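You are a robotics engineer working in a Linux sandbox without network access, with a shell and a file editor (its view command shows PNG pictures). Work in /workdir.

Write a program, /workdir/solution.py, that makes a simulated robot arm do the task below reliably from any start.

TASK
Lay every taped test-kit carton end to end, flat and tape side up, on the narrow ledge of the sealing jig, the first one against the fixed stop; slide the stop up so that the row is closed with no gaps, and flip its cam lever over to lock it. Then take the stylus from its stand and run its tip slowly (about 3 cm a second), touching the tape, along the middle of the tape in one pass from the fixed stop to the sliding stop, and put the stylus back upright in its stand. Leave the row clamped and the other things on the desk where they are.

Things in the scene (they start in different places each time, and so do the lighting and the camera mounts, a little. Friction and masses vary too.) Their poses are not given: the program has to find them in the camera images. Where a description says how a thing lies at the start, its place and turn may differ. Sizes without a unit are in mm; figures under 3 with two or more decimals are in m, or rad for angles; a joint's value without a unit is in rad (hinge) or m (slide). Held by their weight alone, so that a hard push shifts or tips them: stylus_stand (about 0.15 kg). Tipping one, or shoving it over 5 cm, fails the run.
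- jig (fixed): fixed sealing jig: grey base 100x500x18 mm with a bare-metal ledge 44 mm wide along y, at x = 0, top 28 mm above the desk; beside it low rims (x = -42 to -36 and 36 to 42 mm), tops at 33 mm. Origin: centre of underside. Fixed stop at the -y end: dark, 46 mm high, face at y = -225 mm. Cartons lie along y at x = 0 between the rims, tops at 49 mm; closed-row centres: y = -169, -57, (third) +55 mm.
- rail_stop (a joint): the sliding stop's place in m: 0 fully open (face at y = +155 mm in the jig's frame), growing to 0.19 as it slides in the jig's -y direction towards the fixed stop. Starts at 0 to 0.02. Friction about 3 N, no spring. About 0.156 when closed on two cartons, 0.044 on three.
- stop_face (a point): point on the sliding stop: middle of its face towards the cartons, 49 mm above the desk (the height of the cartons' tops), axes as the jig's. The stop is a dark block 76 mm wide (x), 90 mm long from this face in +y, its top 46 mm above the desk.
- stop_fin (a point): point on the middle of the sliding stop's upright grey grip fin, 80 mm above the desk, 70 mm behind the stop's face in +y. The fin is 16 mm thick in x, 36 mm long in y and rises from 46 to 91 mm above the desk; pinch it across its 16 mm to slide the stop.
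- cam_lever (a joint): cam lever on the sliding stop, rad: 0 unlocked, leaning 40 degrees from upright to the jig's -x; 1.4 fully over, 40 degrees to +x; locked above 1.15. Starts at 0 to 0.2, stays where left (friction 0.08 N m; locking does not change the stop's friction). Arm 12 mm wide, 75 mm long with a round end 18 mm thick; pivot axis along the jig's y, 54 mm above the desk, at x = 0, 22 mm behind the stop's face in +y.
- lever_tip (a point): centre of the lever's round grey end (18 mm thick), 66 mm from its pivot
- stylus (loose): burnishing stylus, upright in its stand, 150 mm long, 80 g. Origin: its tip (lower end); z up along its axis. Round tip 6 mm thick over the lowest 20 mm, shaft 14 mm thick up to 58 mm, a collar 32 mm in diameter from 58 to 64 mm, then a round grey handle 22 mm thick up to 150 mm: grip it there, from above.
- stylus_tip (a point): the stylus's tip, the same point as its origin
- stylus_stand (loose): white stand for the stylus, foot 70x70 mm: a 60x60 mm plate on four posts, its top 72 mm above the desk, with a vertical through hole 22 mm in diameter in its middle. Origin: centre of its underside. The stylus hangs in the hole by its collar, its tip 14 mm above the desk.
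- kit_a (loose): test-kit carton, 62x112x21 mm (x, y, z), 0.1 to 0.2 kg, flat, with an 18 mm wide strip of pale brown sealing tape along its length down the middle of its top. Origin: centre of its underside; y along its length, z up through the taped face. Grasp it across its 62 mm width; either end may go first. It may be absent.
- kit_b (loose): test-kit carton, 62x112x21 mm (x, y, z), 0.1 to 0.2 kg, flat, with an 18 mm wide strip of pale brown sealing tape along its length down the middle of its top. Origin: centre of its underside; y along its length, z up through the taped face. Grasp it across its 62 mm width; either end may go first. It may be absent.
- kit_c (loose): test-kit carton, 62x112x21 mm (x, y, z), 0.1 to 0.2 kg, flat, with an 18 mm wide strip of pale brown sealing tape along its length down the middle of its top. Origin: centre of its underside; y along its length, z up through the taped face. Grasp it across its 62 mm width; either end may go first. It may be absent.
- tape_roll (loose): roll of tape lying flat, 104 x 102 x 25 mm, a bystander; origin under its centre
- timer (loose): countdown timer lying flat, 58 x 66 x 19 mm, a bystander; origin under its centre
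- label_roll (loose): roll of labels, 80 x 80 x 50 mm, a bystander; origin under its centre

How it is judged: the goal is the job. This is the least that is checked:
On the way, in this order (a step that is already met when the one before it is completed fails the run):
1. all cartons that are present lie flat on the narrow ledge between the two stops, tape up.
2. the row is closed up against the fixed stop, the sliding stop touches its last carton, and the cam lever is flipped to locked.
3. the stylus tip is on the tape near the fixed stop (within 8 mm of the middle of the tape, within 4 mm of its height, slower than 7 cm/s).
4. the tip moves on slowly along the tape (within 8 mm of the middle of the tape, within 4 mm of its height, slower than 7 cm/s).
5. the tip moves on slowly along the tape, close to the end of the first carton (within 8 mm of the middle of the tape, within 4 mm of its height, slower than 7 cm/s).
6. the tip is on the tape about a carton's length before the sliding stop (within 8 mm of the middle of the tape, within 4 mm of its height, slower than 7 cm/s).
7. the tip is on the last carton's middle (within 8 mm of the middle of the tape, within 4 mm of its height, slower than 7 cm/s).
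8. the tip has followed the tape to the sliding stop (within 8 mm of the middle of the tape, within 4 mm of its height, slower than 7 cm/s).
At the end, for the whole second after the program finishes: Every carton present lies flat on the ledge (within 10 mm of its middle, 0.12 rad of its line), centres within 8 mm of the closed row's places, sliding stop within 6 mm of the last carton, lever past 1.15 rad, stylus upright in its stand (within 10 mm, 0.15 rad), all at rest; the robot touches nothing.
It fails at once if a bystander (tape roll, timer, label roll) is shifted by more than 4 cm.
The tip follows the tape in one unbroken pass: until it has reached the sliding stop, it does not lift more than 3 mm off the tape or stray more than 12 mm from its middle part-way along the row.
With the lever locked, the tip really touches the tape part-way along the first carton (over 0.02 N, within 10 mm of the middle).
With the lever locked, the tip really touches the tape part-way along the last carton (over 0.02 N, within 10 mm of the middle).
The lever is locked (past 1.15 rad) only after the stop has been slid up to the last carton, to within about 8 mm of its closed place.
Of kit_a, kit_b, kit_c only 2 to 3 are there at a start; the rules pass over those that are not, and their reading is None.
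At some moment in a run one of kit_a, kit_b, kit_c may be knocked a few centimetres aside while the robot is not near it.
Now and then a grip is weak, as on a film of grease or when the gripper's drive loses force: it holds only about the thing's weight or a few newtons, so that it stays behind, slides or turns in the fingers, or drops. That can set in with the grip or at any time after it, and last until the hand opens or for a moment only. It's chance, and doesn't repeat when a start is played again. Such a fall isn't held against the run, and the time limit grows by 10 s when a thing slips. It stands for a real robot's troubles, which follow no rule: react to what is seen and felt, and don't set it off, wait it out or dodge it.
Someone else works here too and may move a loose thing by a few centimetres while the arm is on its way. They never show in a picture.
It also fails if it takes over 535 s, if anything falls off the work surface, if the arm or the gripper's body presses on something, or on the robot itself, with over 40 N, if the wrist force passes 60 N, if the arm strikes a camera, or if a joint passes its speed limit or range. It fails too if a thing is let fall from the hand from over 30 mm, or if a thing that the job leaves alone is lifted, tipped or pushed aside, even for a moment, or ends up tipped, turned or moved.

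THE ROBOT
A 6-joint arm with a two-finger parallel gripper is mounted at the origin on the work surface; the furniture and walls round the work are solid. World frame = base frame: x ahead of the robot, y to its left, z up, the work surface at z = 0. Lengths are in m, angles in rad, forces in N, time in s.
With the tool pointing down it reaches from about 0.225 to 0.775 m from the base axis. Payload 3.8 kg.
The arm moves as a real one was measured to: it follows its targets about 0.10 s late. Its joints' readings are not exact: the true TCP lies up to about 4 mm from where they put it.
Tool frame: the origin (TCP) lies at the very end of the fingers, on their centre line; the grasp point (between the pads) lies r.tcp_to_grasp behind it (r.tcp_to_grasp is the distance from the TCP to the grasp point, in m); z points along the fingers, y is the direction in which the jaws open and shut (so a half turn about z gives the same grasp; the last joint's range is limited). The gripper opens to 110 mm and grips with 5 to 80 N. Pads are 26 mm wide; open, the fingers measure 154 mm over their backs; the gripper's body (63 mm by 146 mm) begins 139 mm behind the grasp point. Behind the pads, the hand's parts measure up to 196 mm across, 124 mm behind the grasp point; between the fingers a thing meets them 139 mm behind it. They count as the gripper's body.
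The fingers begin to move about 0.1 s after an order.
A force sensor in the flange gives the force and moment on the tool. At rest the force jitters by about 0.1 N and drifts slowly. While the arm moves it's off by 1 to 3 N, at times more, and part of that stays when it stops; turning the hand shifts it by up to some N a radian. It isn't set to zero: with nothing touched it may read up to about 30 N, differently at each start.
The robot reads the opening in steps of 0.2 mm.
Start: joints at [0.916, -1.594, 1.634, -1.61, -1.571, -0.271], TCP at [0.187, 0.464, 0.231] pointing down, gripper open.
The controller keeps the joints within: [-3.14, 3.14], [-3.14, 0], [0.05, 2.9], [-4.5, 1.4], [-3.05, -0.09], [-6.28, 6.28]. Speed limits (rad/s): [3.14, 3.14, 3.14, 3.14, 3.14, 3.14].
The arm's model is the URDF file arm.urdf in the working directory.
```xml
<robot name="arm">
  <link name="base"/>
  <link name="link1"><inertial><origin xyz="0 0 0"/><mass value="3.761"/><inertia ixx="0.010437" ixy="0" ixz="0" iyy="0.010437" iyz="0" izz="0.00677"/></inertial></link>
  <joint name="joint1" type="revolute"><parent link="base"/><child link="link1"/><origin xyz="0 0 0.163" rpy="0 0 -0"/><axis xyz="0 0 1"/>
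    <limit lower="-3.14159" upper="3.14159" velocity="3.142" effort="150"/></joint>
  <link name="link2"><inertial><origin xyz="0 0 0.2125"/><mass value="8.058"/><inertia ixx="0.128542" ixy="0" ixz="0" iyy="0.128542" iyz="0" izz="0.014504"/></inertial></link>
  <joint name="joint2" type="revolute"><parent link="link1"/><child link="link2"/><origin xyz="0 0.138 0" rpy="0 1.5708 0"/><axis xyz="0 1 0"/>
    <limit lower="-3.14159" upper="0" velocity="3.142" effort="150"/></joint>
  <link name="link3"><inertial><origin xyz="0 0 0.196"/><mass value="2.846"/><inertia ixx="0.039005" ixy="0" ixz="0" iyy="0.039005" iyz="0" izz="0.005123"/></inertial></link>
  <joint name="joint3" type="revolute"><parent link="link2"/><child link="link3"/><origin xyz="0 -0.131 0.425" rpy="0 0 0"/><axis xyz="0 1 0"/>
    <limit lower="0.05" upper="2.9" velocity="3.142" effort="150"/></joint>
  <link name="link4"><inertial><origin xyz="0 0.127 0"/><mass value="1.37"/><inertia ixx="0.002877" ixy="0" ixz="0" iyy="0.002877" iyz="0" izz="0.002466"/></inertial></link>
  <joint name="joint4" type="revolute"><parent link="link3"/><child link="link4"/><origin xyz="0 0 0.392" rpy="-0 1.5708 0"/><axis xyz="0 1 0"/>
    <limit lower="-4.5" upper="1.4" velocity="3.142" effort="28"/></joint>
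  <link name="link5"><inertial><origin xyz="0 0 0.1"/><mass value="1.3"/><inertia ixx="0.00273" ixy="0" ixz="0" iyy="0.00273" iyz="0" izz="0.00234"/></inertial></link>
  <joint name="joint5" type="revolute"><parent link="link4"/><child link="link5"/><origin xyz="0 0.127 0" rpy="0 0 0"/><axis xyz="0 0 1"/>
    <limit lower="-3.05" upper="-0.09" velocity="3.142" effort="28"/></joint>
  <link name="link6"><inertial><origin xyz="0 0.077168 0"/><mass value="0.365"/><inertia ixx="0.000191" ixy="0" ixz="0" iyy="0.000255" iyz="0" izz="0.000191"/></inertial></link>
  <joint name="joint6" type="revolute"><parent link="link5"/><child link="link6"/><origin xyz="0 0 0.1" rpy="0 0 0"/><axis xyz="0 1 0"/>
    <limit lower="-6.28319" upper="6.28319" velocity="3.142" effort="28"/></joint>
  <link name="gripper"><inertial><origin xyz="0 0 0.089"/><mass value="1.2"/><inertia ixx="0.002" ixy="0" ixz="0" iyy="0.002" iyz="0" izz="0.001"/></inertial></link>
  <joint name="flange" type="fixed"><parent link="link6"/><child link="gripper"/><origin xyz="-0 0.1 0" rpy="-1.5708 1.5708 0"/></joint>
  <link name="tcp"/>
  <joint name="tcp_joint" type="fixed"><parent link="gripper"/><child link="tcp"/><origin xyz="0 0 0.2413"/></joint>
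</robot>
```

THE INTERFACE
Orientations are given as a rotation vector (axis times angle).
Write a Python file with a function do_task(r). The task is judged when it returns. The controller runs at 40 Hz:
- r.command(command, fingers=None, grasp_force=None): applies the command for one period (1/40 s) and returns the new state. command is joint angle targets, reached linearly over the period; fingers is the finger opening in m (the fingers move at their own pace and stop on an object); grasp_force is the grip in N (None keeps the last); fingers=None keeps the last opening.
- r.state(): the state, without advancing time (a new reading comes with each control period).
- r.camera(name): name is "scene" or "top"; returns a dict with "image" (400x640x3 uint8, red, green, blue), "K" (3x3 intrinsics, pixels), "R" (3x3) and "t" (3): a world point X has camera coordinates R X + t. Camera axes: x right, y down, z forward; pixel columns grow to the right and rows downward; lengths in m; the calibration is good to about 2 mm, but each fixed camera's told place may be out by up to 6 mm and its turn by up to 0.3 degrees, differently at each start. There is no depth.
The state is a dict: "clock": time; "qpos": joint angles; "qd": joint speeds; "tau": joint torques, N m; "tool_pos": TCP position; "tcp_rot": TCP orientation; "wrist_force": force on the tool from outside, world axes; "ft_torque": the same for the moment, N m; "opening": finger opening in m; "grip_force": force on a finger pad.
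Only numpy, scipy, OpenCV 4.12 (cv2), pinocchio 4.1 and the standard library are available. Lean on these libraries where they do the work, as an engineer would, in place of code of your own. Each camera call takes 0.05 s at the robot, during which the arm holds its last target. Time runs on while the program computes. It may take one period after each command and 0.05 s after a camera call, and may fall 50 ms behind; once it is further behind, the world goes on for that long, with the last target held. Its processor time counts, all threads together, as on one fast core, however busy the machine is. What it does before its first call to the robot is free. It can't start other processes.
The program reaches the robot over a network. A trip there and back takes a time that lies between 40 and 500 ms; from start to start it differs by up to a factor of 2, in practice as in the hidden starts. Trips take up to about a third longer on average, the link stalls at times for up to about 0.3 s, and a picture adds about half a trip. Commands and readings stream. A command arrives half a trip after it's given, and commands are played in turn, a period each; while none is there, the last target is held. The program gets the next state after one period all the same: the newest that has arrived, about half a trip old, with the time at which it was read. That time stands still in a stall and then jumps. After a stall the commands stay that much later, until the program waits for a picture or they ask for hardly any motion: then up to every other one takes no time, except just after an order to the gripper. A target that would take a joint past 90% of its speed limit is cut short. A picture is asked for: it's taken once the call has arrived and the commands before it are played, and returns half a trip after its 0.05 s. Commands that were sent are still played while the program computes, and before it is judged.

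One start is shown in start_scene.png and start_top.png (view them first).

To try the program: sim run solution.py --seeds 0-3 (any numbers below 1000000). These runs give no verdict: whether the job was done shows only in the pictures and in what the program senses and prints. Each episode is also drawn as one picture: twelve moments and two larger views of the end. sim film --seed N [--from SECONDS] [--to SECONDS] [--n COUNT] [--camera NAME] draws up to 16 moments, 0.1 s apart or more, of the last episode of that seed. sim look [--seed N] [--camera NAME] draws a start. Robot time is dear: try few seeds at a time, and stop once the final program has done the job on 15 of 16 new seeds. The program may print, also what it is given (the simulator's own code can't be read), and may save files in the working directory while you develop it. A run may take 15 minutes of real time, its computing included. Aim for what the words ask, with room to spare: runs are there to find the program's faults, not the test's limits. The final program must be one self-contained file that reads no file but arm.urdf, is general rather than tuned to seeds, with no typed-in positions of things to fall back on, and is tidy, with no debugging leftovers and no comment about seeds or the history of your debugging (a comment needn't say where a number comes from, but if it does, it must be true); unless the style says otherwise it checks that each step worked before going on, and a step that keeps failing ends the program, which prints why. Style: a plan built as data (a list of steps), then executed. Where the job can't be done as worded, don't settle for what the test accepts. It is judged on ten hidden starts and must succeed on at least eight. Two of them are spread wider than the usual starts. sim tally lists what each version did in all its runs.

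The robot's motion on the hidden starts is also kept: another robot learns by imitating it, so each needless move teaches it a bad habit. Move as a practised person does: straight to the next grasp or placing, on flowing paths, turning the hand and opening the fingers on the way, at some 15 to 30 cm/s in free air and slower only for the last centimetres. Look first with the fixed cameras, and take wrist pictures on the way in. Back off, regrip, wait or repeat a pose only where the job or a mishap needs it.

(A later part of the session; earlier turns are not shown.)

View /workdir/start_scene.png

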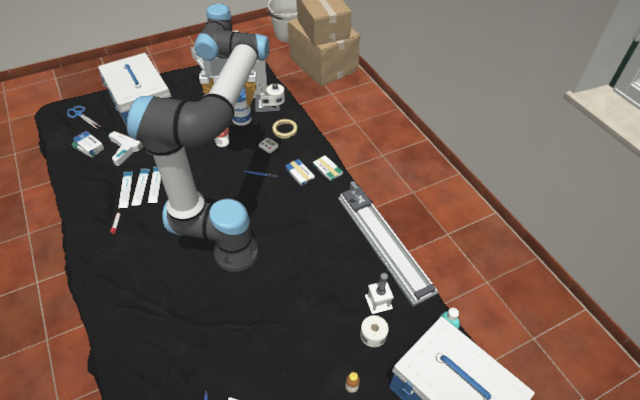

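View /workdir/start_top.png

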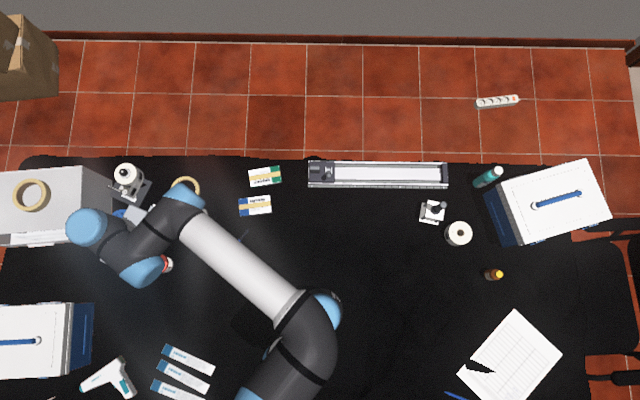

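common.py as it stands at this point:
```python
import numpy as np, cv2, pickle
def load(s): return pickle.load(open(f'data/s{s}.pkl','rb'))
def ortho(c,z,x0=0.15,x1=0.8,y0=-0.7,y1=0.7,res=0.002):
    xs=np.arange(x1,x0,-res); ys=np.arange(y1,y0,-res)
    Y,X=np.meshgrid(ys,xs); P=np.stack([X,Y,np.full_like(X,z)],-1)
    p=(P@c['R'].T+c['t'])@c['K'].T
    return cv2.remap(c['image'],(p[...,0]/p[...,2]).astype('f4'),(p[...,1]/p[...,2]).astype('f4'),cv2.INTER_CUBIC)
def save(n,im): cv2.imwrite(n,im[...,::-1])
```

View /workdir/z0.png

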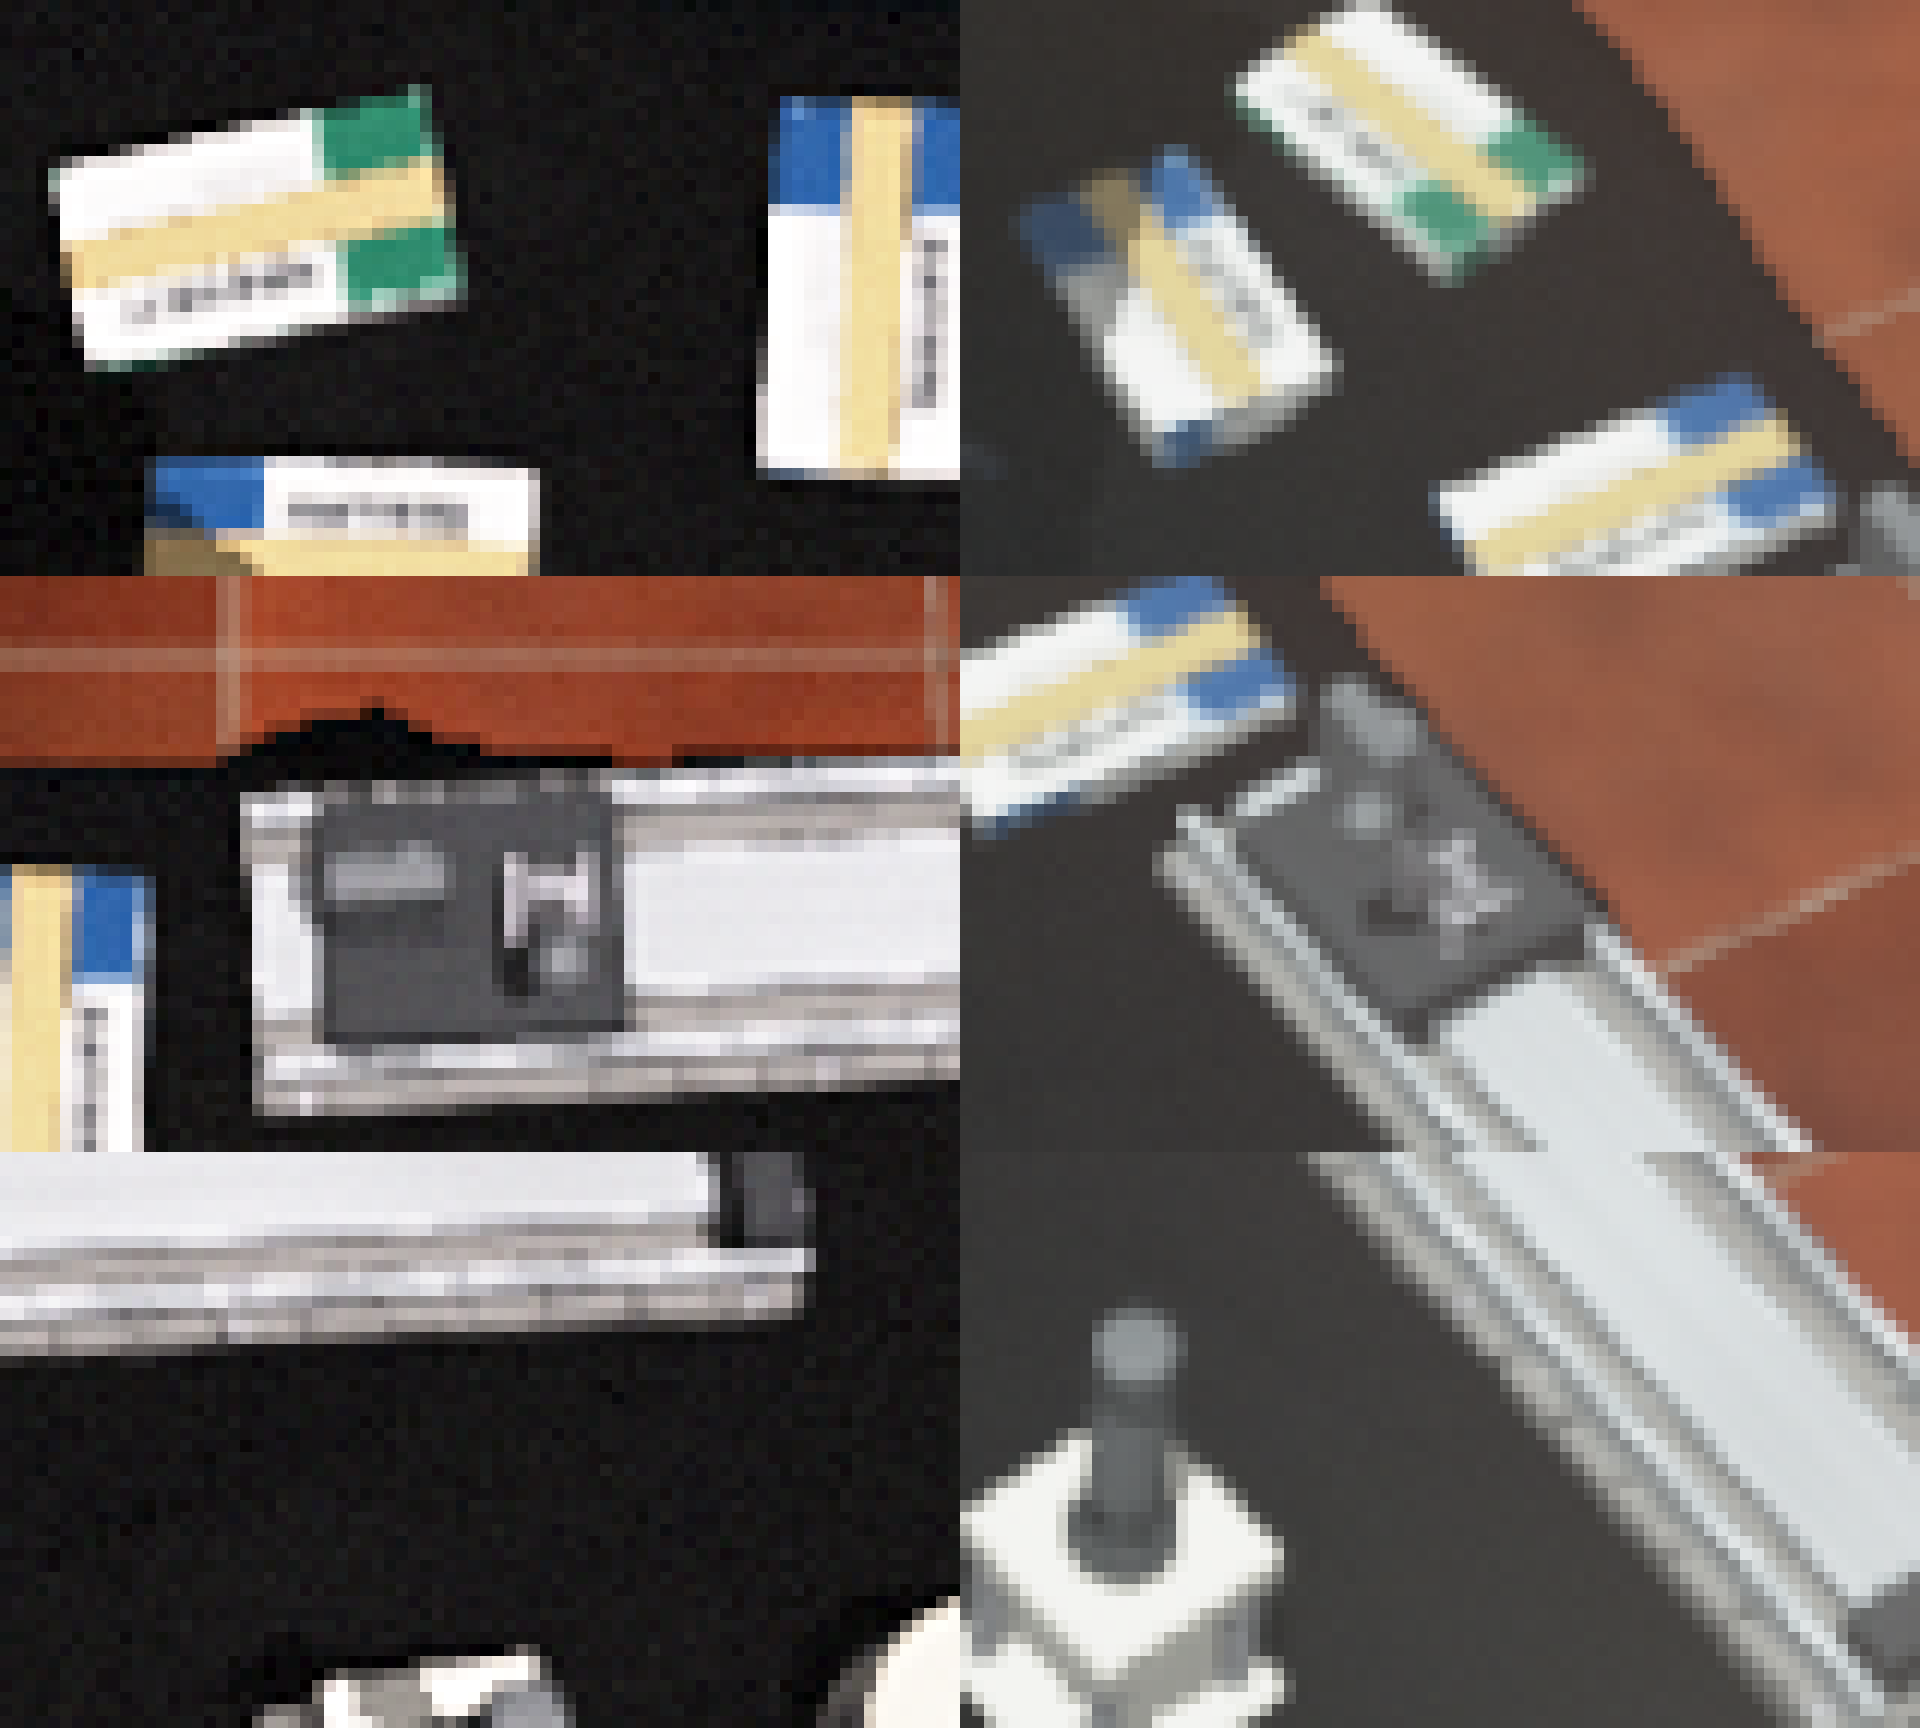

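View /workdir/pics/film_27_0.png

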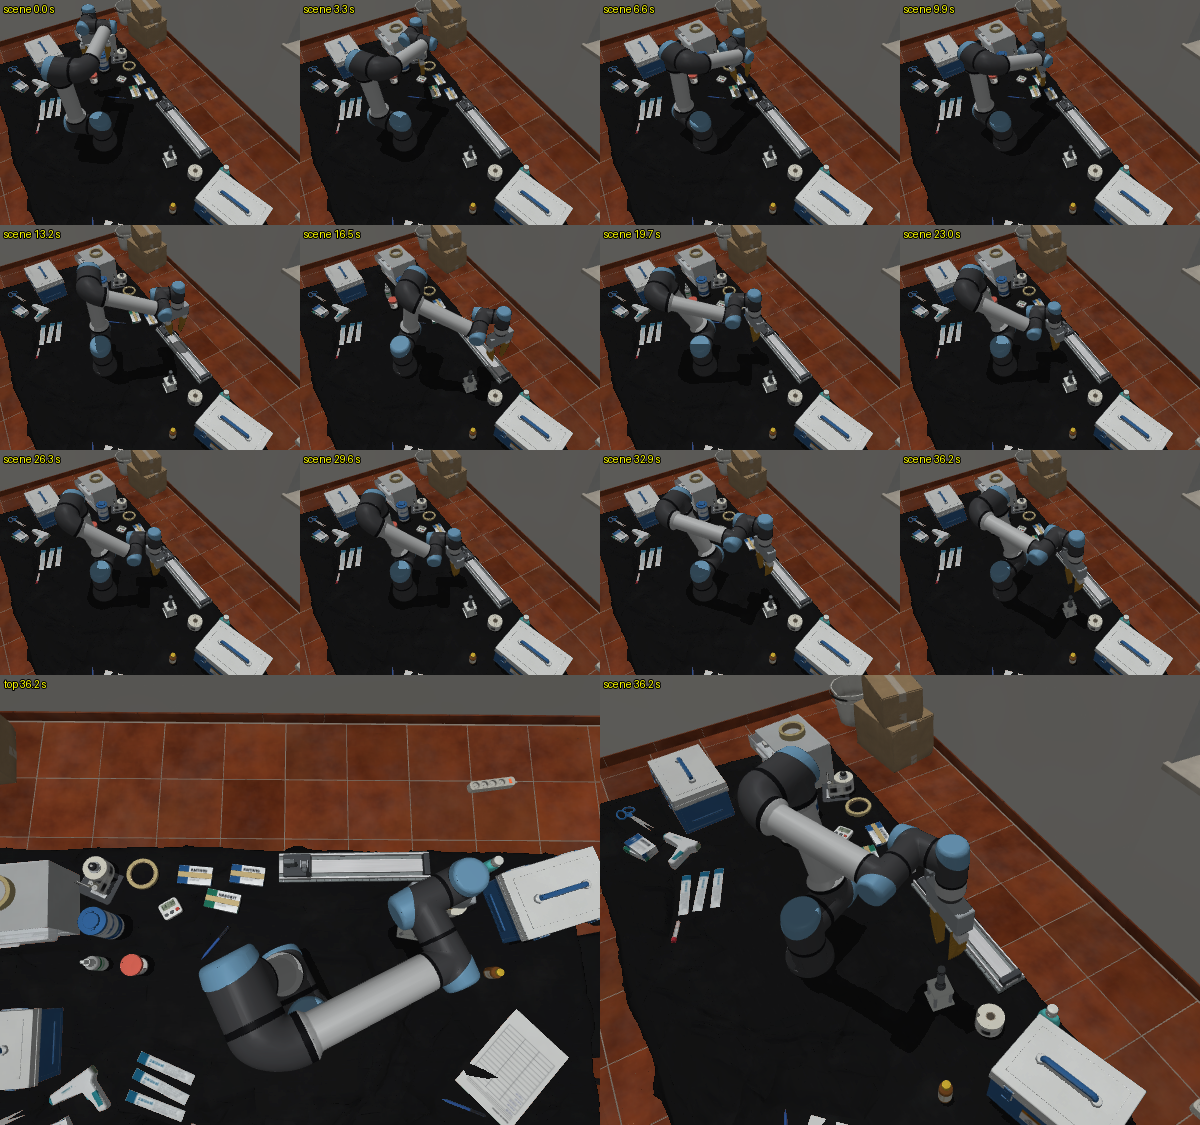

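```bash
cd /workdir; cat > fing.py <<'E'
from common import *
import pinocchio as pin
log,pics=pickle.load(open('data/exp1.pkl','rb'))
ims=[]
for p in pics[1:]:
    c=p['scene'];s=p['state'];R=pin.exp3(s['tcp_rot']);P=s['tool_pos'];o=s['opening']/2
    def pr(X):
        u=(X@c['R'].T+c['t'])@c['K'].T;return u[:,:2]/u[:,2:]
    u=pr(P[None])[0].astype(int);k=10;x0,y0=u[0]-28,u[1]-48
    im=cv2.resize(c['image'][y0:y0+64,x0:x0+64],None,fx=k,fy=k,interpolation=cv2.INTER_CUBIC)
    for sg in(-1,1):
        V=np.array([[sx*w,sg*(o+t),-h] for h,w,T in((0,.010,.004),(.115,.013,.03)) for sx in(-1,1) for t in(0,T)])
        h=cv2.convexHull(((pr(V@R.T+P)-[x0,y0]+.5)*k).astype(np.int32));cv2.polylines(im,[h],True,(0,255,0))
    ims.append(im);print(c['image'][u[1]-15,u[0]-20:u[0]+20:2].tolist())
save('z0.png',np.vstack([np.hstack(ims[:3]),np.hstack(ims[3:])]))
E
python fing.py
```

View /workdir/z0.png

```text
[[117, 102, 79], [109, 88, 56], [111, 89, 57], [112, 90, 57], [112, 90, 57], [94, 78, 53], [55, 54, 53], [54, 52, 51], [56, 53, 52], [55, 52, 52], [54, 51, 49], [55, 54, 52], [55, 52, 50], [55, 52, 52], [91, 75, 52], [107, 86, 54], [109, 86, 54], [109, 88, 55], [108, 80, 53], [141, 82, 61]]
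[[54, 53, 54], [54, 54, 53], [53, 51, 51], [54, 52, 52], [64, 69, 75], [117, 103, 76], [109, 88, 57], [110, 88, 57], [110, 88, 56], [104, 121, 147], [61, 62, 66], [100, 85, 63], [135, 135, 132], [142, 143, 141], [144, 144, 142], [139, 140, 138], [139, 140, 138], [55, 51, 49], [145, 104, 87], [149, 110, 94]]
[[80, 82, 82], [86, 86, 83], [116, 106, 86], [140, 141, 139], [140, 142, 140], [136, 134, 128], [117, 99, 73], [113, 91, 59], [101, 82, 54], [144, 89, 67], [145, 90, 68], [145, 91, 70], [145, 90, 70], [142, 88, 67], [108, 87, 55], [107, 87, 55], [110, 87, 56], [111, 88, 55], [110, 88, 55], [126, 86, 62]]
[[238, 238, 238], [234, 236, 235], [147, 147, 140], [137, 139, 137], [144, 145, 143], [142, 144, 142], [142, 142, 141], [142, 143, 142], [124, 113, 99], [109, 89, 58], [125, 76, 62], [125, 75, 60], [123, 73, 58], [122, 72, 57], [116, 81, 57], [109, 89, 58], [109, 88, 57], [112, 90, 58], [112, 89, 56], [112, 89, 56]]
[[51, 50, 52], [50, 49, 51], [52, 51, 52], [51, 50, 51], [52, 50, 51], [50, 50, 51], [65, 59, 51], [107, 86, 54], [107, 86, 55], [114, 91, 57], [109, 87, 55], [130, 125, 115], [125, 123, 118], [109, 97, 80], [111, 89, 57], [125, 124, 119], [205, 206, 205], [82, 83, 84], [107, 110, 112], [106, 110, 111]]
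[[48, 49, 49], [49, 50, 50], [51, 50, 50], [51, 50, 48], [66, 60, 50], [106, 85, 53], [108, 87, 55], [109, 88, 55], [110, 88, 56], [101, 83, 55], [54, 52, 52], [56, 54, 54], [92, 76, 53], [122, 112, 94], [108, 111, 111], [109, 112, 112], [108, 111, 111], [108, 111, 111], [117, 120, 119], [139, 141, 139]]
```

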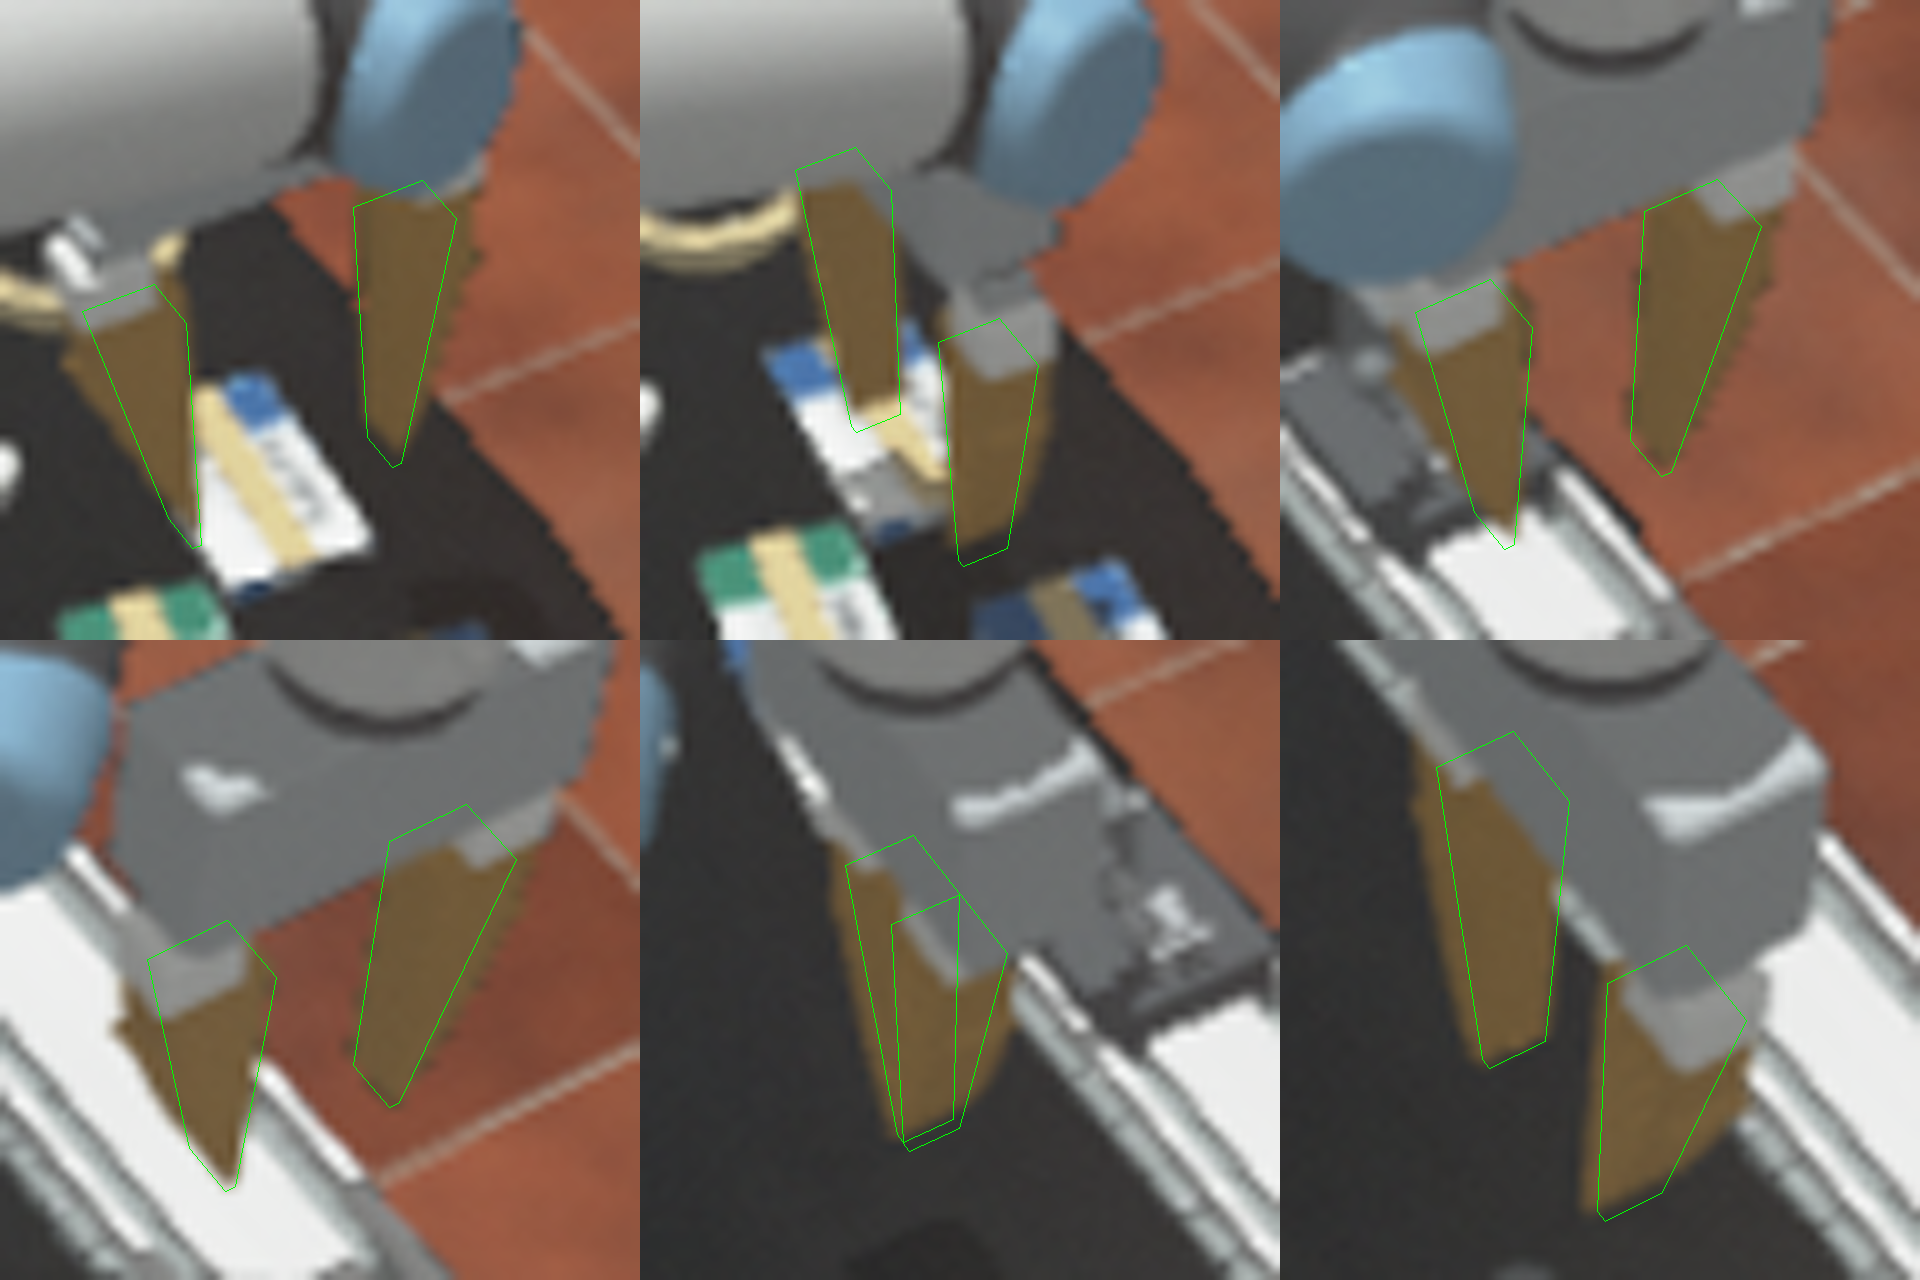

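```bash
cd /workdir; mkdir -p src; cat > src/a_head.py <<'E'
"""Lay the taped cartons in the sealing jig, clamp the row and burnish its tape with the stylus.

Things are located in the frame that the scene camera reports ("world").  That frame is a few
millimetres off the arm's own, so each picture taken above a grasp or a placing also measures the
hand in it, and the last centimetres are driven with that offset taken out.
"""
from collections import Counter, namedtuple

import cv2
import numpy as np
import pinocchio as pin
from scipy.ndimage import gaussian_filter1d

cv2.setNumThreads(1)

DT = 1 / 40

# Sizes of the things (m), in their own frames.
CARTON_W, CARTON_L, CARTON_H, TAPE_W = 0.062, 0.112, 0.021, 0.018
LEDGE_Z, ROW_Z, RIM_Z, STOP_Z = 0.028, 0.049, 0.033, 0.046
FIXED_FACE, OPEN_FACE, STOP_L = -0.225, 0.155, 0.090
FIN_BACK, FIN_W, FIN_TOP = 0.070, 0.016, 0.091
LEVER_BACK, PIVOT_Z, LEVER_R, BALL_R = 0.022, 0.054, 0.066, 0.009
LEVER_OVER, LEVER_LOCKED = 1.4, 1.15
PLATE_W, PLATE_Z = 0.060, 0.072
STYLUS_L, HANDLE_W, HANGING_TIP_Z = 0.150, 0.022, 0.014

# A finger's sections: (height above its tip, half width, thickness).
FINGER = ((0.0, 0.011, 0.003), (0.100, 0.014, 0.040))

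# The part of the desk that is searched: (x from, x to, y from, y to).
DESK = (0.12, 0.66, -0.62, 0.62)

MODEL = pin.buildModelFromUrdf("arm.urdf")
DATA = MODEL.createData()
TCP = MODEL.getFrameId("tcp")


class Mishap(Exception):
    """A step did not have the effect it should."""


# ---------------------------------------------------------------------------------------------
# Geometry.  A pose is (x, y, z, yaw); the hand's yaw is the direction in which its jaws move.

def place(pose, points):
    """Points given in the frame of `pose`, in the world."""
    return np.asarray(points, float) @ pin.rpy.rpyToMatrix(0.0, 0.0, pose[3]).T + pose[:3]


def local(pose, points):
    """World points in the frame of `pose`."""
    return (np.asarray(points, float) - pose[:3]) @ pin.rpy.rpyToMatrix(0.0, 0.0, pose[3])


def offset(pose, x=0.0, y=0.0, z=0.0, yaw=0.0):
    """A pose moved along its own axes."""
    return np.append(place(pose, (x, y, z)), pose[3] + yaw)


def at_height(pose, z):
    return np.array([pose[0], pose[1], z, pose[3]])


def half_turn(angle):
    """An angle less whole half turns."""
    return (angle + np.pi / 2) % np.pi - np.pi / 2


def grid(xs, ys, zs):
    return np.stack(np.meshgrid(xs, ys, zs, indexing="ij"), -1).reshape(-1, 3)


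def rectangle(width, length, z):
    """The four edges of a level rectangle; the first two run along y."""
    a, b, c, d = grid([-width / 2, width / 2], [-length / 2, length / 2], [z])
    return np.array([(a, b), (c, d), (a, c), (b, d)])


def ring(radius, z, n=12):
    a = np.linspace(0, 2 * np.pi, n, endpoint=False)
    return np.column_stack([radius * np.cos(a), radius * np.sin(a), np.full(n, z)])


def finger_corners(opening):
    """The corners of each finger in the hand's frame."""
    return [np.vstack([grid([side * opening / 2, side * (opening / 2 + thick)], [-w, w], [h])
                       for h, w, thick in FINGER]) for side in (-1, 1)]


E
cat > src/b_vision.py <<'E'
# ---------------------------------------------------------------------------------------------
# Pictures

class Picture:
    """One camera image, with its colour classes and the part of it that the robot hides."""

    def __init__(self, shot, state, shift=(0.0, 0.0, 0.0), hand_offset=(0.0, 0.0, 0.0)):
        """`shift` takes this camera's frame to the world; `hand_offset` takes the arm's there."""
        self.K, self.R = shot["K"], shot["R"]
        self.t = shot["t"] - self.R @ np.asarray(shift)
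        self.eye = -self.R.T @ self.t
        self.rgb = cv2.GaussianBlur(shot["image"].astype(np.float32), (3, 3), 0.5)
        red, green, blue = cv2.split(self.rgb)
        self.grey = np.minimum(np.minimum(red, green), blue)
        yellow = (green - blue - 0.7 * np.abs(red - green)) / (green + 30)
        self.tape = np.clip((yellow - 0.03) / 0.06, 0, 1)
        self.bright = np.clip((self.grey - 75) / 40, 0, 1)
        printed = np.clip((np.maximum(green, blue) - red - 10) / 15, 0, 1)
        self.paper = np.maximum(self.bright, printed) * (1 - self.tape)
        jaws = pin.exp3(np.asarray(state["tcp_rot"]))[:, 1]
        self.hand = np.append(state["tool_pos"] + hand_offset, np.arctan2(jaws[1], jaws[0]))
        self.opening = state["opening"]
        self.clear_of_arm = self._mask_arm(state["qpos"], hand_offset)
        self.clear = self.clear_of_arm.copy()
        for finger in finger_corners(self.opening):
            self.paint(self.clear, place(self.hand, finger), 0, margin=1)

    def _mask_arm(self, q, hand_offset):
        mask = np.ones(self.grey.shape, np.float32)
        pin.forwardKinematics(MODEL, DATA, np.asarray(q))
        links = ((2, (0, 0, 0), (0, 0, 0.425), 0.07), (3, (0, 0.13, 0), (0, 0, 0), 0.065),
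                 (3, (0, 0, 0), (0, 0, 0.392), 0.047), (4, (0, -0.02, 0), (0, 0.127, 0), 0.047),
                 (5, (0, 0, -0.02), (0, 0, 0.1), 0.047), (6, (0, -0.02, 0), (0, 0.1, 0), 0.047))
        for joint, start, end, radius in links:
            ends = [DATA.oMi[joint].act(np.array(p, float)) + hand_offset for p in (start, end)]
            for centre in np.linspace(*ends, 12):
                size = self.K[0, 0] * radius / (self.R @ centre + self.t)[2]
                cv2.circle(mask, self.project(centre).round().astype(int).tolist(), int(size) + 1, 0, -1)
        reach = max(0.075, self.opening / 2 + 0.043)
        self.paint(mask, place(self.hand, grid([-reach, reach], [-0.02, 0.02], [0.12, 0.16])), 0)
        self.paint(mask, place(self.hand, grid([-0.075, 0.075], [-0.034, 0.034], [0.155, 0.24])), 0)
        return mask

    def project(self, points):
        p = (np.asarray(points) @ self.R.T + self.t) @ self.K.T
        return p[..., :2] / p[..., 2:]

    def paint(self, mask, points, value, margin=0):
        """Fill the silhouette of a convex solid."""
        hull = cv2.convexHull(self.project(points).round().astype(np.int32))
        cv2.fillConvexPoly(mask, hull, value)
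        if margin:
            cv2.polylines(mask, [hull], True, value, 2 * margin)

    @staticmethod
    def read(layer, pixels):
        """A layer's values at pixels of any array shape."""
        flat = pixels.reshape(-1, pixels.shape[-2], 2).astype(np.float32)
        return cv2.remap(layer, flat, None, cv2.INTER_LINEAR).reshape(pixels.shape[:-1] + layer.shape[2:])

    def sample(self, layer, points):
        return self.read(layer, self.project(points))

    def share(self, layer, points):
        """A layer's mean over those of the points that are in view, and the share in view."""
        seen = self.sample(self.clear, points)
        return (self.sample(layer, points) * seen).sum(-1) / (seen.sum(-1) + 1e-6), seen.mean(-1)

    def outline(self, pose, corners):
        """The edges that bound a convex solid in this picture, in the solid's frame."""
        pixels = self.project(place(pose, corners)).astype(np.float32)
        hull = corners[cv2.convexHull(pixels, returnPoints=False)[:, 0]]
        return np.stack([hull, np.roll(hull, -1, 0)], 1)

    def scan(self, layer, z, region, patches, yaws, count=1, apart=0.04, cell=0.003):
        """The best poses for a flat pattern at height z, made of patches (x0, x1, y0, y1, weight)."""
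        xs, ys = np.arange(*region[:2], cell), np.arange(*region[2:], cell)
        plan_view = self.sample(layer * self.clear, grid(xs, ys, [z]).reshape(len(xs), len(ys), 3))
        best, best_yaw = np.full(plan_view.shape, -np.inf), np.zeros(plan_view.shape)
        corners = np.array([grid(p[:2], p[2:4], [0])[[0, 1, 3, 2]] for p in patches]) / cell
        for yaw in yaws:
            turned = place(np.array([0, 0, 0, yaw]), corners)[..., 1::-1]
            half = np.ceil(np.abs(turned).max((0, 1))).astype(int)
            kernel = np.zeros(2 * half[::-1] + 1, np.float32)
            for quad, patch in zip(turned + half, patches):
                area = cv2.fillConvexPoly(np.zeros_like(kernel), (quad * 16).astype(np.int32), 1, shift=4)
                kernel += area * patch[4] / area.sum()
            score = cv2.filter2D(plan_view, -1, kernel, borderType=cv2.BORDER_CONSTANT)
            best_yaw[score > best] = yaw
            best = np.maximum(best, score)
        poses = []
        for _ in range(count):
            i, j = np.unravel_index(best.argmax(), best.shape)
            poses.append(np.array([xs[i], ys[j], z, best_yaw[i, j]]))
            best[np.hypot(xs[:, None] - xs[i], ys - ys[j]) < apart] = -np.inf
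        return poses

    def refine(self, pose, edges, free=(0, 1, 3), mask=None, rounds=8):
        """Fit model edges to the picture's, moving the pose along the `free` ones of its own axes."""
        points, along = [], []
        for a, b in edges:
            length = np.linalg.norm(b - a)
            n = max(1, round(length / 0.004))
            points.append(a + (b - a) * ((np.arange(n) + 0.5) / n)[:, None])
            along.append(np.tile((b - a) / length, (n, 1)))
        points, along = np.vstack(points), np.vstack(along)
        unit = np.diag([0.001, 0.001, 0.001, 0.01])[list(free)]
        across = np.linspace(-1.6, 1.6, 9)
        for _ in range(rounds):
            pixels = self.project(place(pose, points))
            normal = (self.project(place(pose, points + 0.001 * along)) - pixels)[:, ::-1] * (1, -1)
            normal /= np.linalg.norm(normal, axis=1, keepdims=True)
            probes = pixels[:, None] + across[:, None] * normal[:, None]
            colours = self.read(self.rgb, probes)
            step = colours[:, -1] - colours[:, 0]
            contrast = (step ** 2).sum(1)
            blend = np.einsum("npc,nc->np", colours - colours[:, :1], step) / (contrast[:, None] + 1)
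            miss = (0.5 - np.clip(blend, 0, 1)[:, 1:-1].mean(1)) * 3.2
            weight = contrast / (contrast + 30 ** 2) / (1 + (miss / 0.5) ** 2)
            weight *= self.read(self.clear if mask is None else mask, probes).min(1)
            slope = np.column_stack([((self.project(place(offset(pose, *u), points)) - pixels) * normal).sum(1)
                                     for u in unit])
            weighted = slope.T * weight
            move = np.linalg.solve(weighted @ slope + 0.02 * np.eye(len(unit)), weighted @ miss)
            pose = offset(pose, *(move @ unit))
        return pose


def around(pose, reach):
    return pose[0] - reach, pose[0] + reach, pose[1] - reach, pose[1] + reach


# ---------------------------------------------------------------------------------------------
# Finding the things

def find_jig(pic):
    """The jig's pose: a bright bar with a dark stop at each end."""
    patches = [(-0.02, 0.02, -0.22, 0.12, 1.0), (-0.045, 0.045, -0.22, 0.12, 1.0),
               (-0.09, -0.065, -0.24, 0.24, -0.7), (0.055, 0.08, -0.24, 0.24, -0.7),
               (-0.03, 0.03, -0.29, -0.23, -0.6), (-0.03, 0.03, 0.16, 0.22, -0.4)]
    jig, = pic.scan(pic.bright, LEDGE_Z, DESK, patches, np.arange(-0.4, 0.41, 0.04), cell=0.005)
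    jig = at_height(jig, 0.0)
    ledge = grid([-0.018, 0.018], np.linspace(-0.2, 0.12, 30), [LEDGE_Z])
    beside = grid([-0.026], np.linspace(-0.2, 0.12, 30), [LEDGE_Z])
    rim = grid([-0.039, 0.039], np.linspace(-0.2, 0.12, 30), [RIM_Z])
    outside = np.vstack([grid([-0.056], np.linspace(-0.2, 0.2, 30), [0]), grid([0.054], np.linspace(-0.2, 0.2, 30), [0.018])])
    tries = [offset(jig, x, yaw=a) for x in np.arange(-0.012, 0.0121, 0.0015) for a in np.arange(-0.04, 0.041, 0.008)]
    jig = max(tries, key=lambda p: sum(w * pic.sample(pic.grey, place(p, probes)).mean()
                                       for w, probes in ((1, ledge), (1, rim), (-1, beside), (-1, outside))))
    face_z = LEDGE_Z if local(jig, pic.eye)[1] > FIXED_FACE else STOP_Z
    face = grid(np.linspace(-0.018, 0.018, 8), [FIXED_FACE], [face_z])
    jig = max((offset(jig, y=y) for y in np.arange(-0.025, 0.025, 0.001)),
              key=lambda p: (pic.sample(pic.grey, place(p, face + (0, 0.004, 0)))
                             - pic.sample(pic.grey, place(p, face - (0, 0.004, 0)))).mean())
    sides = [grid([x], [-0.2, 0.12], [z]) for x, z in ((-0.022, LEDGE_Z), (0.022, LEDGE_Z), (-0.05, 0.0))]
    jig = pic.refine(jig, sides + [face[[0, -1]]])
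    if pic.sample(pic.bright, place(jig, ledge)).mean() < 0.8:
        raise Mishap("the jig is not to be seen")
    return jig


def find_stop(pic, jig, least):
    """The y of the sliding stop's face in the jig's frame, known to be `least` or more; None if hidden."""
    faces = np.arange(least - 0.01, OPEN_FACE + 0.006, 0.001)
    block = grid([-0.03, -0.02, 0.02, 0.03], [0.005, 0.045, 0.06, 0.075, 0.085], [STOP_Z])
    ahead = grid([-0.005, 0.0, 0.005], [-0.02, -0.016], [STOP_Z])
    behind = grid([-0.039, -0.015, 0.015, 0.039], [STOP_L + 0.005, STOP_L + 0.009], [STOP_Z])
    shifts = grid([0], faces, [0])[:, None]
    dark, seen = pic.share(pic.grey, place(jig, block + shifts))
    score = sum(pic.share(pic.grey, place(jig, p + shifts))[0] for p in (ahead, behind)) / 2 - dark
    best = np.where(seen > 0.4, score, -np.inf).argmax()
    if seen[best] <= 0.4:
        return None
    stop = offset(jig, y=faces[best])
    ends = [e for e in pic.outline(stop, grid([-0.02, 0.02], [0, STOP_L], [LEDGE_Z, STOP_Z])) if e[0, 0] != e[1, 0]]
    return local(jig, pic.refine(stop, ends, free=(1,))[:3])[1]


TAPE_PROBES = grid([-0.004, 0.004], np.linspace(-0.05, 0.05, 12), [CARTON_H])
FLANK_PROBES = [grid([s * 0.016, s * 0.025], np.linspace(-0.048, 0.048, 12), [CARTON_H]) for s in (-1, 1)]
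TAPE_EDGES = rectangle(TAPE_W, CARTON_L, CARTON_H)


def carton_match(pic, pose):
    """How much a place looks like a carton (0 to 1), and the share of its tape that is in view."""
    tape, seen = pic.share(pic.tape, place(pose, TAPE_PROBES))
    flanks = [pic.share(pic.paper, place(pose, probes)) for probes in FLANK_PROBES]
    return min([tape] + [paper for paper, in_view in flanks if in_view > 0.2]), seen


def find_cartons(pic, region, z=0.0, yaws=np.arange(0, np.pi, np.pi / 24), count=6, least_seen=0.7):
    """The cartons whose undersides are at height z."""
    w, l = TAPE_W / 2 - 0.001, CARTON_L / 2
    patches = [(-w, w, -l, l, 1.0), (-0.028, -0.014, -l, l, -0.5), (0.014, 0.028, -l, l, -0.5)]
    cartons = []
    for pose in pic.scan(pic.tape, z + CARTON_H, region, patches, yaws, count, apart=0.05):
        pose = at_height(pose, z)
        if carton_match(pic, pose)[0] > 0.5:
            pose = pic.refine(pose, TAPE_EDGES)
            match, seen = carton_match(pic, pose)
            if match > 0.75 and seen > least_seen:
                cartons.append(pose)
    return cartons


def find_stand(pic, region):
    """The pose of the stylus stand: a white square plate with a dark middle, or None."""
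    w = PLATE_W / 2
    patches = [(-w, w, -w, w, 1.3), (-0.01, 0.01, -0.01, 0.01, -0.6)]
    patches += [p for s in (-1, 1) for p in ((s * 0.034, s * 0.042, -w, w, -0.2), (-w, w, s * 0.034, s * 0.042, -0.2))]
    return pic.scan(pic.bright, PLATE_Z, region, patches, np.arange(0, np.pi / 2, np.pi / 16), 6)


E
cat > t_vis.py <<'E'
from common import *
import time,sys
exec(open('src/a_head.py').read()+open('src/b_vision.py').read())
np.set_printoptions(precision=1,suppress=True,linewidth=200)
ims=[]
for s in range(24):
    d=load(s);t=time.process_time()
    sc=Picture(d['scene'],d['state']);t1=time.process_time();j=find_jig(sc);t2=time.process_time()
    tp=Picture(d['top'],d['state']);jt=find_jig(tp)
    tp=Picture(d['top'],d['state'],j[:3]-jt[:3])
    t3=time.process_time();cs=find_cartons(sc,DESK);t4=time.process_time();ct=find_cartons(tp,DESK)
    print(s,j*1e3,(jt-j)*1e3,'stop',np.array([find_stop(p,j,0.12) for p in(sc,tp)])*1e3,len(cs),len(ct),'t %.2f %.2f %.2f'%(t1-t,t2-t1,t4-t3))
    for c in cs:
        o=[x for x in ct if np.linalg.norm(x[:2]-c[:2])<.03]
        print('     ',c*1e3,np.array(carton_match(sc,c))*100,np.append((o[0]-c)[:2],half_turn(o[0][3]-c[3]))*1e3 if o else None)
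E
python t_vis.py
```

```text
0 [ 476.4 -188.     0.    14.4] [ 3.1 35.2  0.   1.4] stop [142.7 143.5] 3 3 t 0.02 0.06 0.08
      [ 357.6  288.9    0.  2927.2] [ 99.8 100. ] None
      [ 444.3  207.1    0.  3006.4] [ 99.9 100. ] None
      [ 442.9  382.     0.  3047.8] [ 99.7 100. ] None
1 [ 485.5 -183.     0.    72.3] [-11.1  46.1   0.   -2.1] stop [133.7 142.6] 2 2 t 0.00 0.05 0.07
      [374.1 270.1   0.  867.3] [ 97.7 100. ] None
      [ 436.2  422.     0.  1770.3] [ 94.4 100. ] None
2 [ 472.7 -180.     0.   -68.5] [ 6.8 -6.3  0.   2.1] stop [136.1 137.1] 3 2 t 0.00 0.05 0.07
      [ 426.4  175.9    0.  1379.3] [ 99.5 100. ] [-0.3 -3.4 -1.7]
      [ 323.2  400.1    0.  2963.9] [ 99.5 100. ] None
      [438.3 333.    0.  -45.2] [ 99.5 100. ] [ 0.3 -3.   7. ]
3 [ 475.6 -230.2    0.    12.9] [-3.3 33.9  0.   1.9] stop [147.  141.5] 3 3 t 0.00 0.05 0.07
      [ 375.6  273.3    0.  2496.3] [ 99.8 100. ] None
      [ 436.2  168.7    0.  2395.6] [ 99.9 100. ] None
      [ 433.1  382.7    0.  1487.5] [ 97.6 100. ] None
4 [ 481.  -211.7    0.   -64.4] [-0.4 39.   0.  -8.4] stop [145.  148.4] 3 3 t 0.00 0.05 0.08
      [ 428.1  476.     0.  2487.9] [ 99.7 100. ] None
      [ 369.1  335.4    0.  2813.7] [100. 100.] None
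      [ 433.2  227.2    0.  2667.8] [100. 100.] None
5 [ 485.9 -158.7    0.   -35.9] [-4.   3.6  0.  10.2] stop [152. 149.] 3 3 t 0.00 0.05 0.08
      [457.  391.8   0.  227.8] [ 99.5 100. ] [ 6.9 -2.7 -9.5]
      [ 406.2  154.6    0.  2315.7] [100. 100.] [ 5.1 -3.9  2.7]
      [373.6 288.9   0.  744.6] [ 99.5 100. ] [ 5.9 -2.9 -6.4]
6 [ 486.  -217.9    0.   -16.7] [-2.9 30.5  0.  -0.5] stop [162.8 138.4] 2 2 t 0.00 0.05 0.08
      [450.9 348.6   0.  114.1] [ 99.8 100. ] None
      [ 438.   200.3    0.  1554.9] [ 98.6 100. ] None
7 [ 478.5 -190.1    0.   -43.7] [ 5.9 39.5  0.   2.3] stop [146.8 151.5] 2 1 t 0.00 0.05 0.07
      [ 440.6  351.6    0.  2128.9] [ 99.5 100. ] None
      [ 364.2  435.5    0.  2277.8] [ 99.6 100. ] None
8 [ 486.7 -185.5    0.    46.8] [-11.2  37.    0.   -4.4] stop [159.8 137.9] 2 1 t 0.00 0.05 0.07
      [305.2 328.5   0.  767.2] [ 97.8 100. ] None
      [ 456.2  207.3    0.  1390.4] [ 97.9 100. ] None
9 [ 487.3 -181.4    0.    41.8] [ 6.  -4.5  0.  -0.3] stop [156.9 152.2] 3 2 t 0.00 0.05 0.08
      [ 338.9  399.9    0.  2381.3] [ 99.9 100. ] None
      [ 471.3  372.4    0.  3014.6] [ 99.9 100. ] [ 0.7 -6.2  1.5]
      [375.  255.6   0.  794.9] [ 98.9 100. ] [  1.   -5.9 -10.1]
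10 [ 490.3 -225.7    0.   -59.2] [-4.6 37.7  0.  -0.5] stop [139.1 145.5] 2 2 t 0.00 0.05 0.07
      [442.  408.    0.  609.2] [ 98.6 100. ] None
      [ 375.1  300.4    0.  1147.9] [ 98.7 100. ] None
11 [ 458.7 -219.3    0.   -73.1] [ 5.  43.9  0.  -2.2] stop [170.3 135.4] 3 3 t 0.00 0.05 0.07
      [449.1 377.3   0.  138.4] [ 99.3 100. ] None
      [ 346.1  300.1    0.  3035.4] [ 99.5 100. ] None
      [ 430.3  161.5    0.  1428.1] [ 98.5 100. ] None
12 [ 477.3 -154.2    0.   -54.7] [-3.2 10.5  0.  -1.4] stop [152.6 150.8] 3 3 t 0.00 0.05 0.07
      [340.3 273.3   0.  230.9] [ 99.8 100. ] [ 2.1 -0.7 10.3]
      [ 458.6  307.7    0.  3025.1] [ 99.9 100. ] [ 2.7 -1.4 -3.3]
      [ 408.   162.1    0.  2401. ] [ 99.9 100. ] [ 0.9 -1.2 10.7]
13 [ 485.6 -192.8    0.   -37.4] [ 4.2 39.9  0.  -2.7] stop [136.1 154.9] 2 2 t 0.00 0.05 0.07
      [ 433.3  183.9    0.  1184.5] [ 99.2 100. ] None
      [421.1 323.3   0.  221.7] [ 99.6 100. ] None
14 [ 487.1 -211.2    0.    59. ] [-4.2 36.6  0.   2.9] stop [167.6 137.6] 3 3 t 0.00 0.05 0.07
      [454.8 327.2   0.  217.5] [ 99.6 100. ] None
      [ 436.   141.5    0.  1558.2] [ 99.7 100. ] None
      [351.3 297.3   0.  -37.8] [ 99. 100.] None
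15 [ 483.8 -196.8    0.   -82.2] [-1.4 46.   0.  12.4] stop [150.1 119.5] 3 3 t 0.00 0.05 0.07
      [351.2 286.6   0.  236.9] [ 99.8 100. ] None
      [ 458.3  196.5    0.  2828.2] [100. 100.] None
      [467.4 375.4   0.  -32.6] [ 99.2 100. ] None
16 [ 487.  -213.6    0.   -26.9] [-8.1 29.9  0.   3.4] stop [173.8 135.6] 3 3 t 0.00 0.05 0.08
      [ 443.   176.2    0.  2362.9] [100. 100.] None
      [357.3 304.8   0.  686.4] [ 99.2 100. ] None
      [ 441.7  400.2    0.  1294.1] [ 97.9 100. ] None
17 [ 486.1 -229.5    0.   -17. ] [-6.  37.4  0.  -7.5] stop [138.5 141.9] 3 3 t 0.00 0.05 0.07
      [365.6 287.8   0.  637.5] [ 97.3 100. ] None
      [ 459.3  184.1    0.  2846. ] [100. 100.] None
      [ 444.7  404.7    0.  1313.4] [ 94.5 100. ] None
18 [ 478.7 -198.8    0.   -70.8] [-2.5 44.4  0.   2.9] stop [145.7 148.1] 2 2 t 0.00 0.05 0.08
      [ 424.9  236.1    0.  2114.3] [ 99.9 100. ] None
      [ 381.2  323.     0.  2003.4] [ 99.8 100. ] None
19 [ 463.  -189.1    0.   -66.8] [16.8 49.8  0.  -1.5] stop [168.5 136.2] 3 2 t 0.00 0.05 0.08
      [441.2 209.4   0.  111.6] [ 99.9 100. ] None
      [ 353.2  251.4    0.  3001.5] [ 99.7 100. ] None
      [338.7 405.6   0.  935.8] [ 98.6 100. ] None
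20 [ 477.9 -220.7    0.     3.1] [-5.3 50.8  0.   4.8] stop [149.  126.8] 2 2 t 0.00 0.05 0.07
      [441.1 389.4   0.  688.2] [ 99. 100.] None
      [414.9 221.9   0.  733. ] [ 98.9 100. ] None
21 [ 491.7 -201.6    0.   -66.6] [-0.4 38.9  0.  -1.1] stop [149.5 148.8] 3 2 t 0.00 0.05 0.07
      [ 418.6  337.8    0.  2999.4] [ 99.9 100. ] None
      [ 448.9  181.2    0.  1134.1] [ 98.7 100. ] None
      [298.8 376.1   0.  161.7] [ 99.8 100. ] None
22 [ 468.8 -228.9    0.    22.1] [ 6.3 33.   0.  -3.6] stop [134.8 144. ] 3 3 t 0.00 0.05 0.08
      [ 459.4  222.2    0.  2954.7] [100. 100.] None
      [360.4 325.2   0.  772.5] [ 99.5 100. ] None
      [ 465.   384.8    0.  3017.6] [ 99.5 100. ] None
23 [ 480.6 -205.4    0.   -61.7] [ 2.1 34.8  0.  -4.8] stop [142.3 139.3] 2 2 t 0.00 0.05 0.08
      [ 315.6  343.5    0.  1238.8] [ 98.5 100. ] None
      [ 422.8  290.2    0.  2669.1] [ 99.7 100. ] None
```

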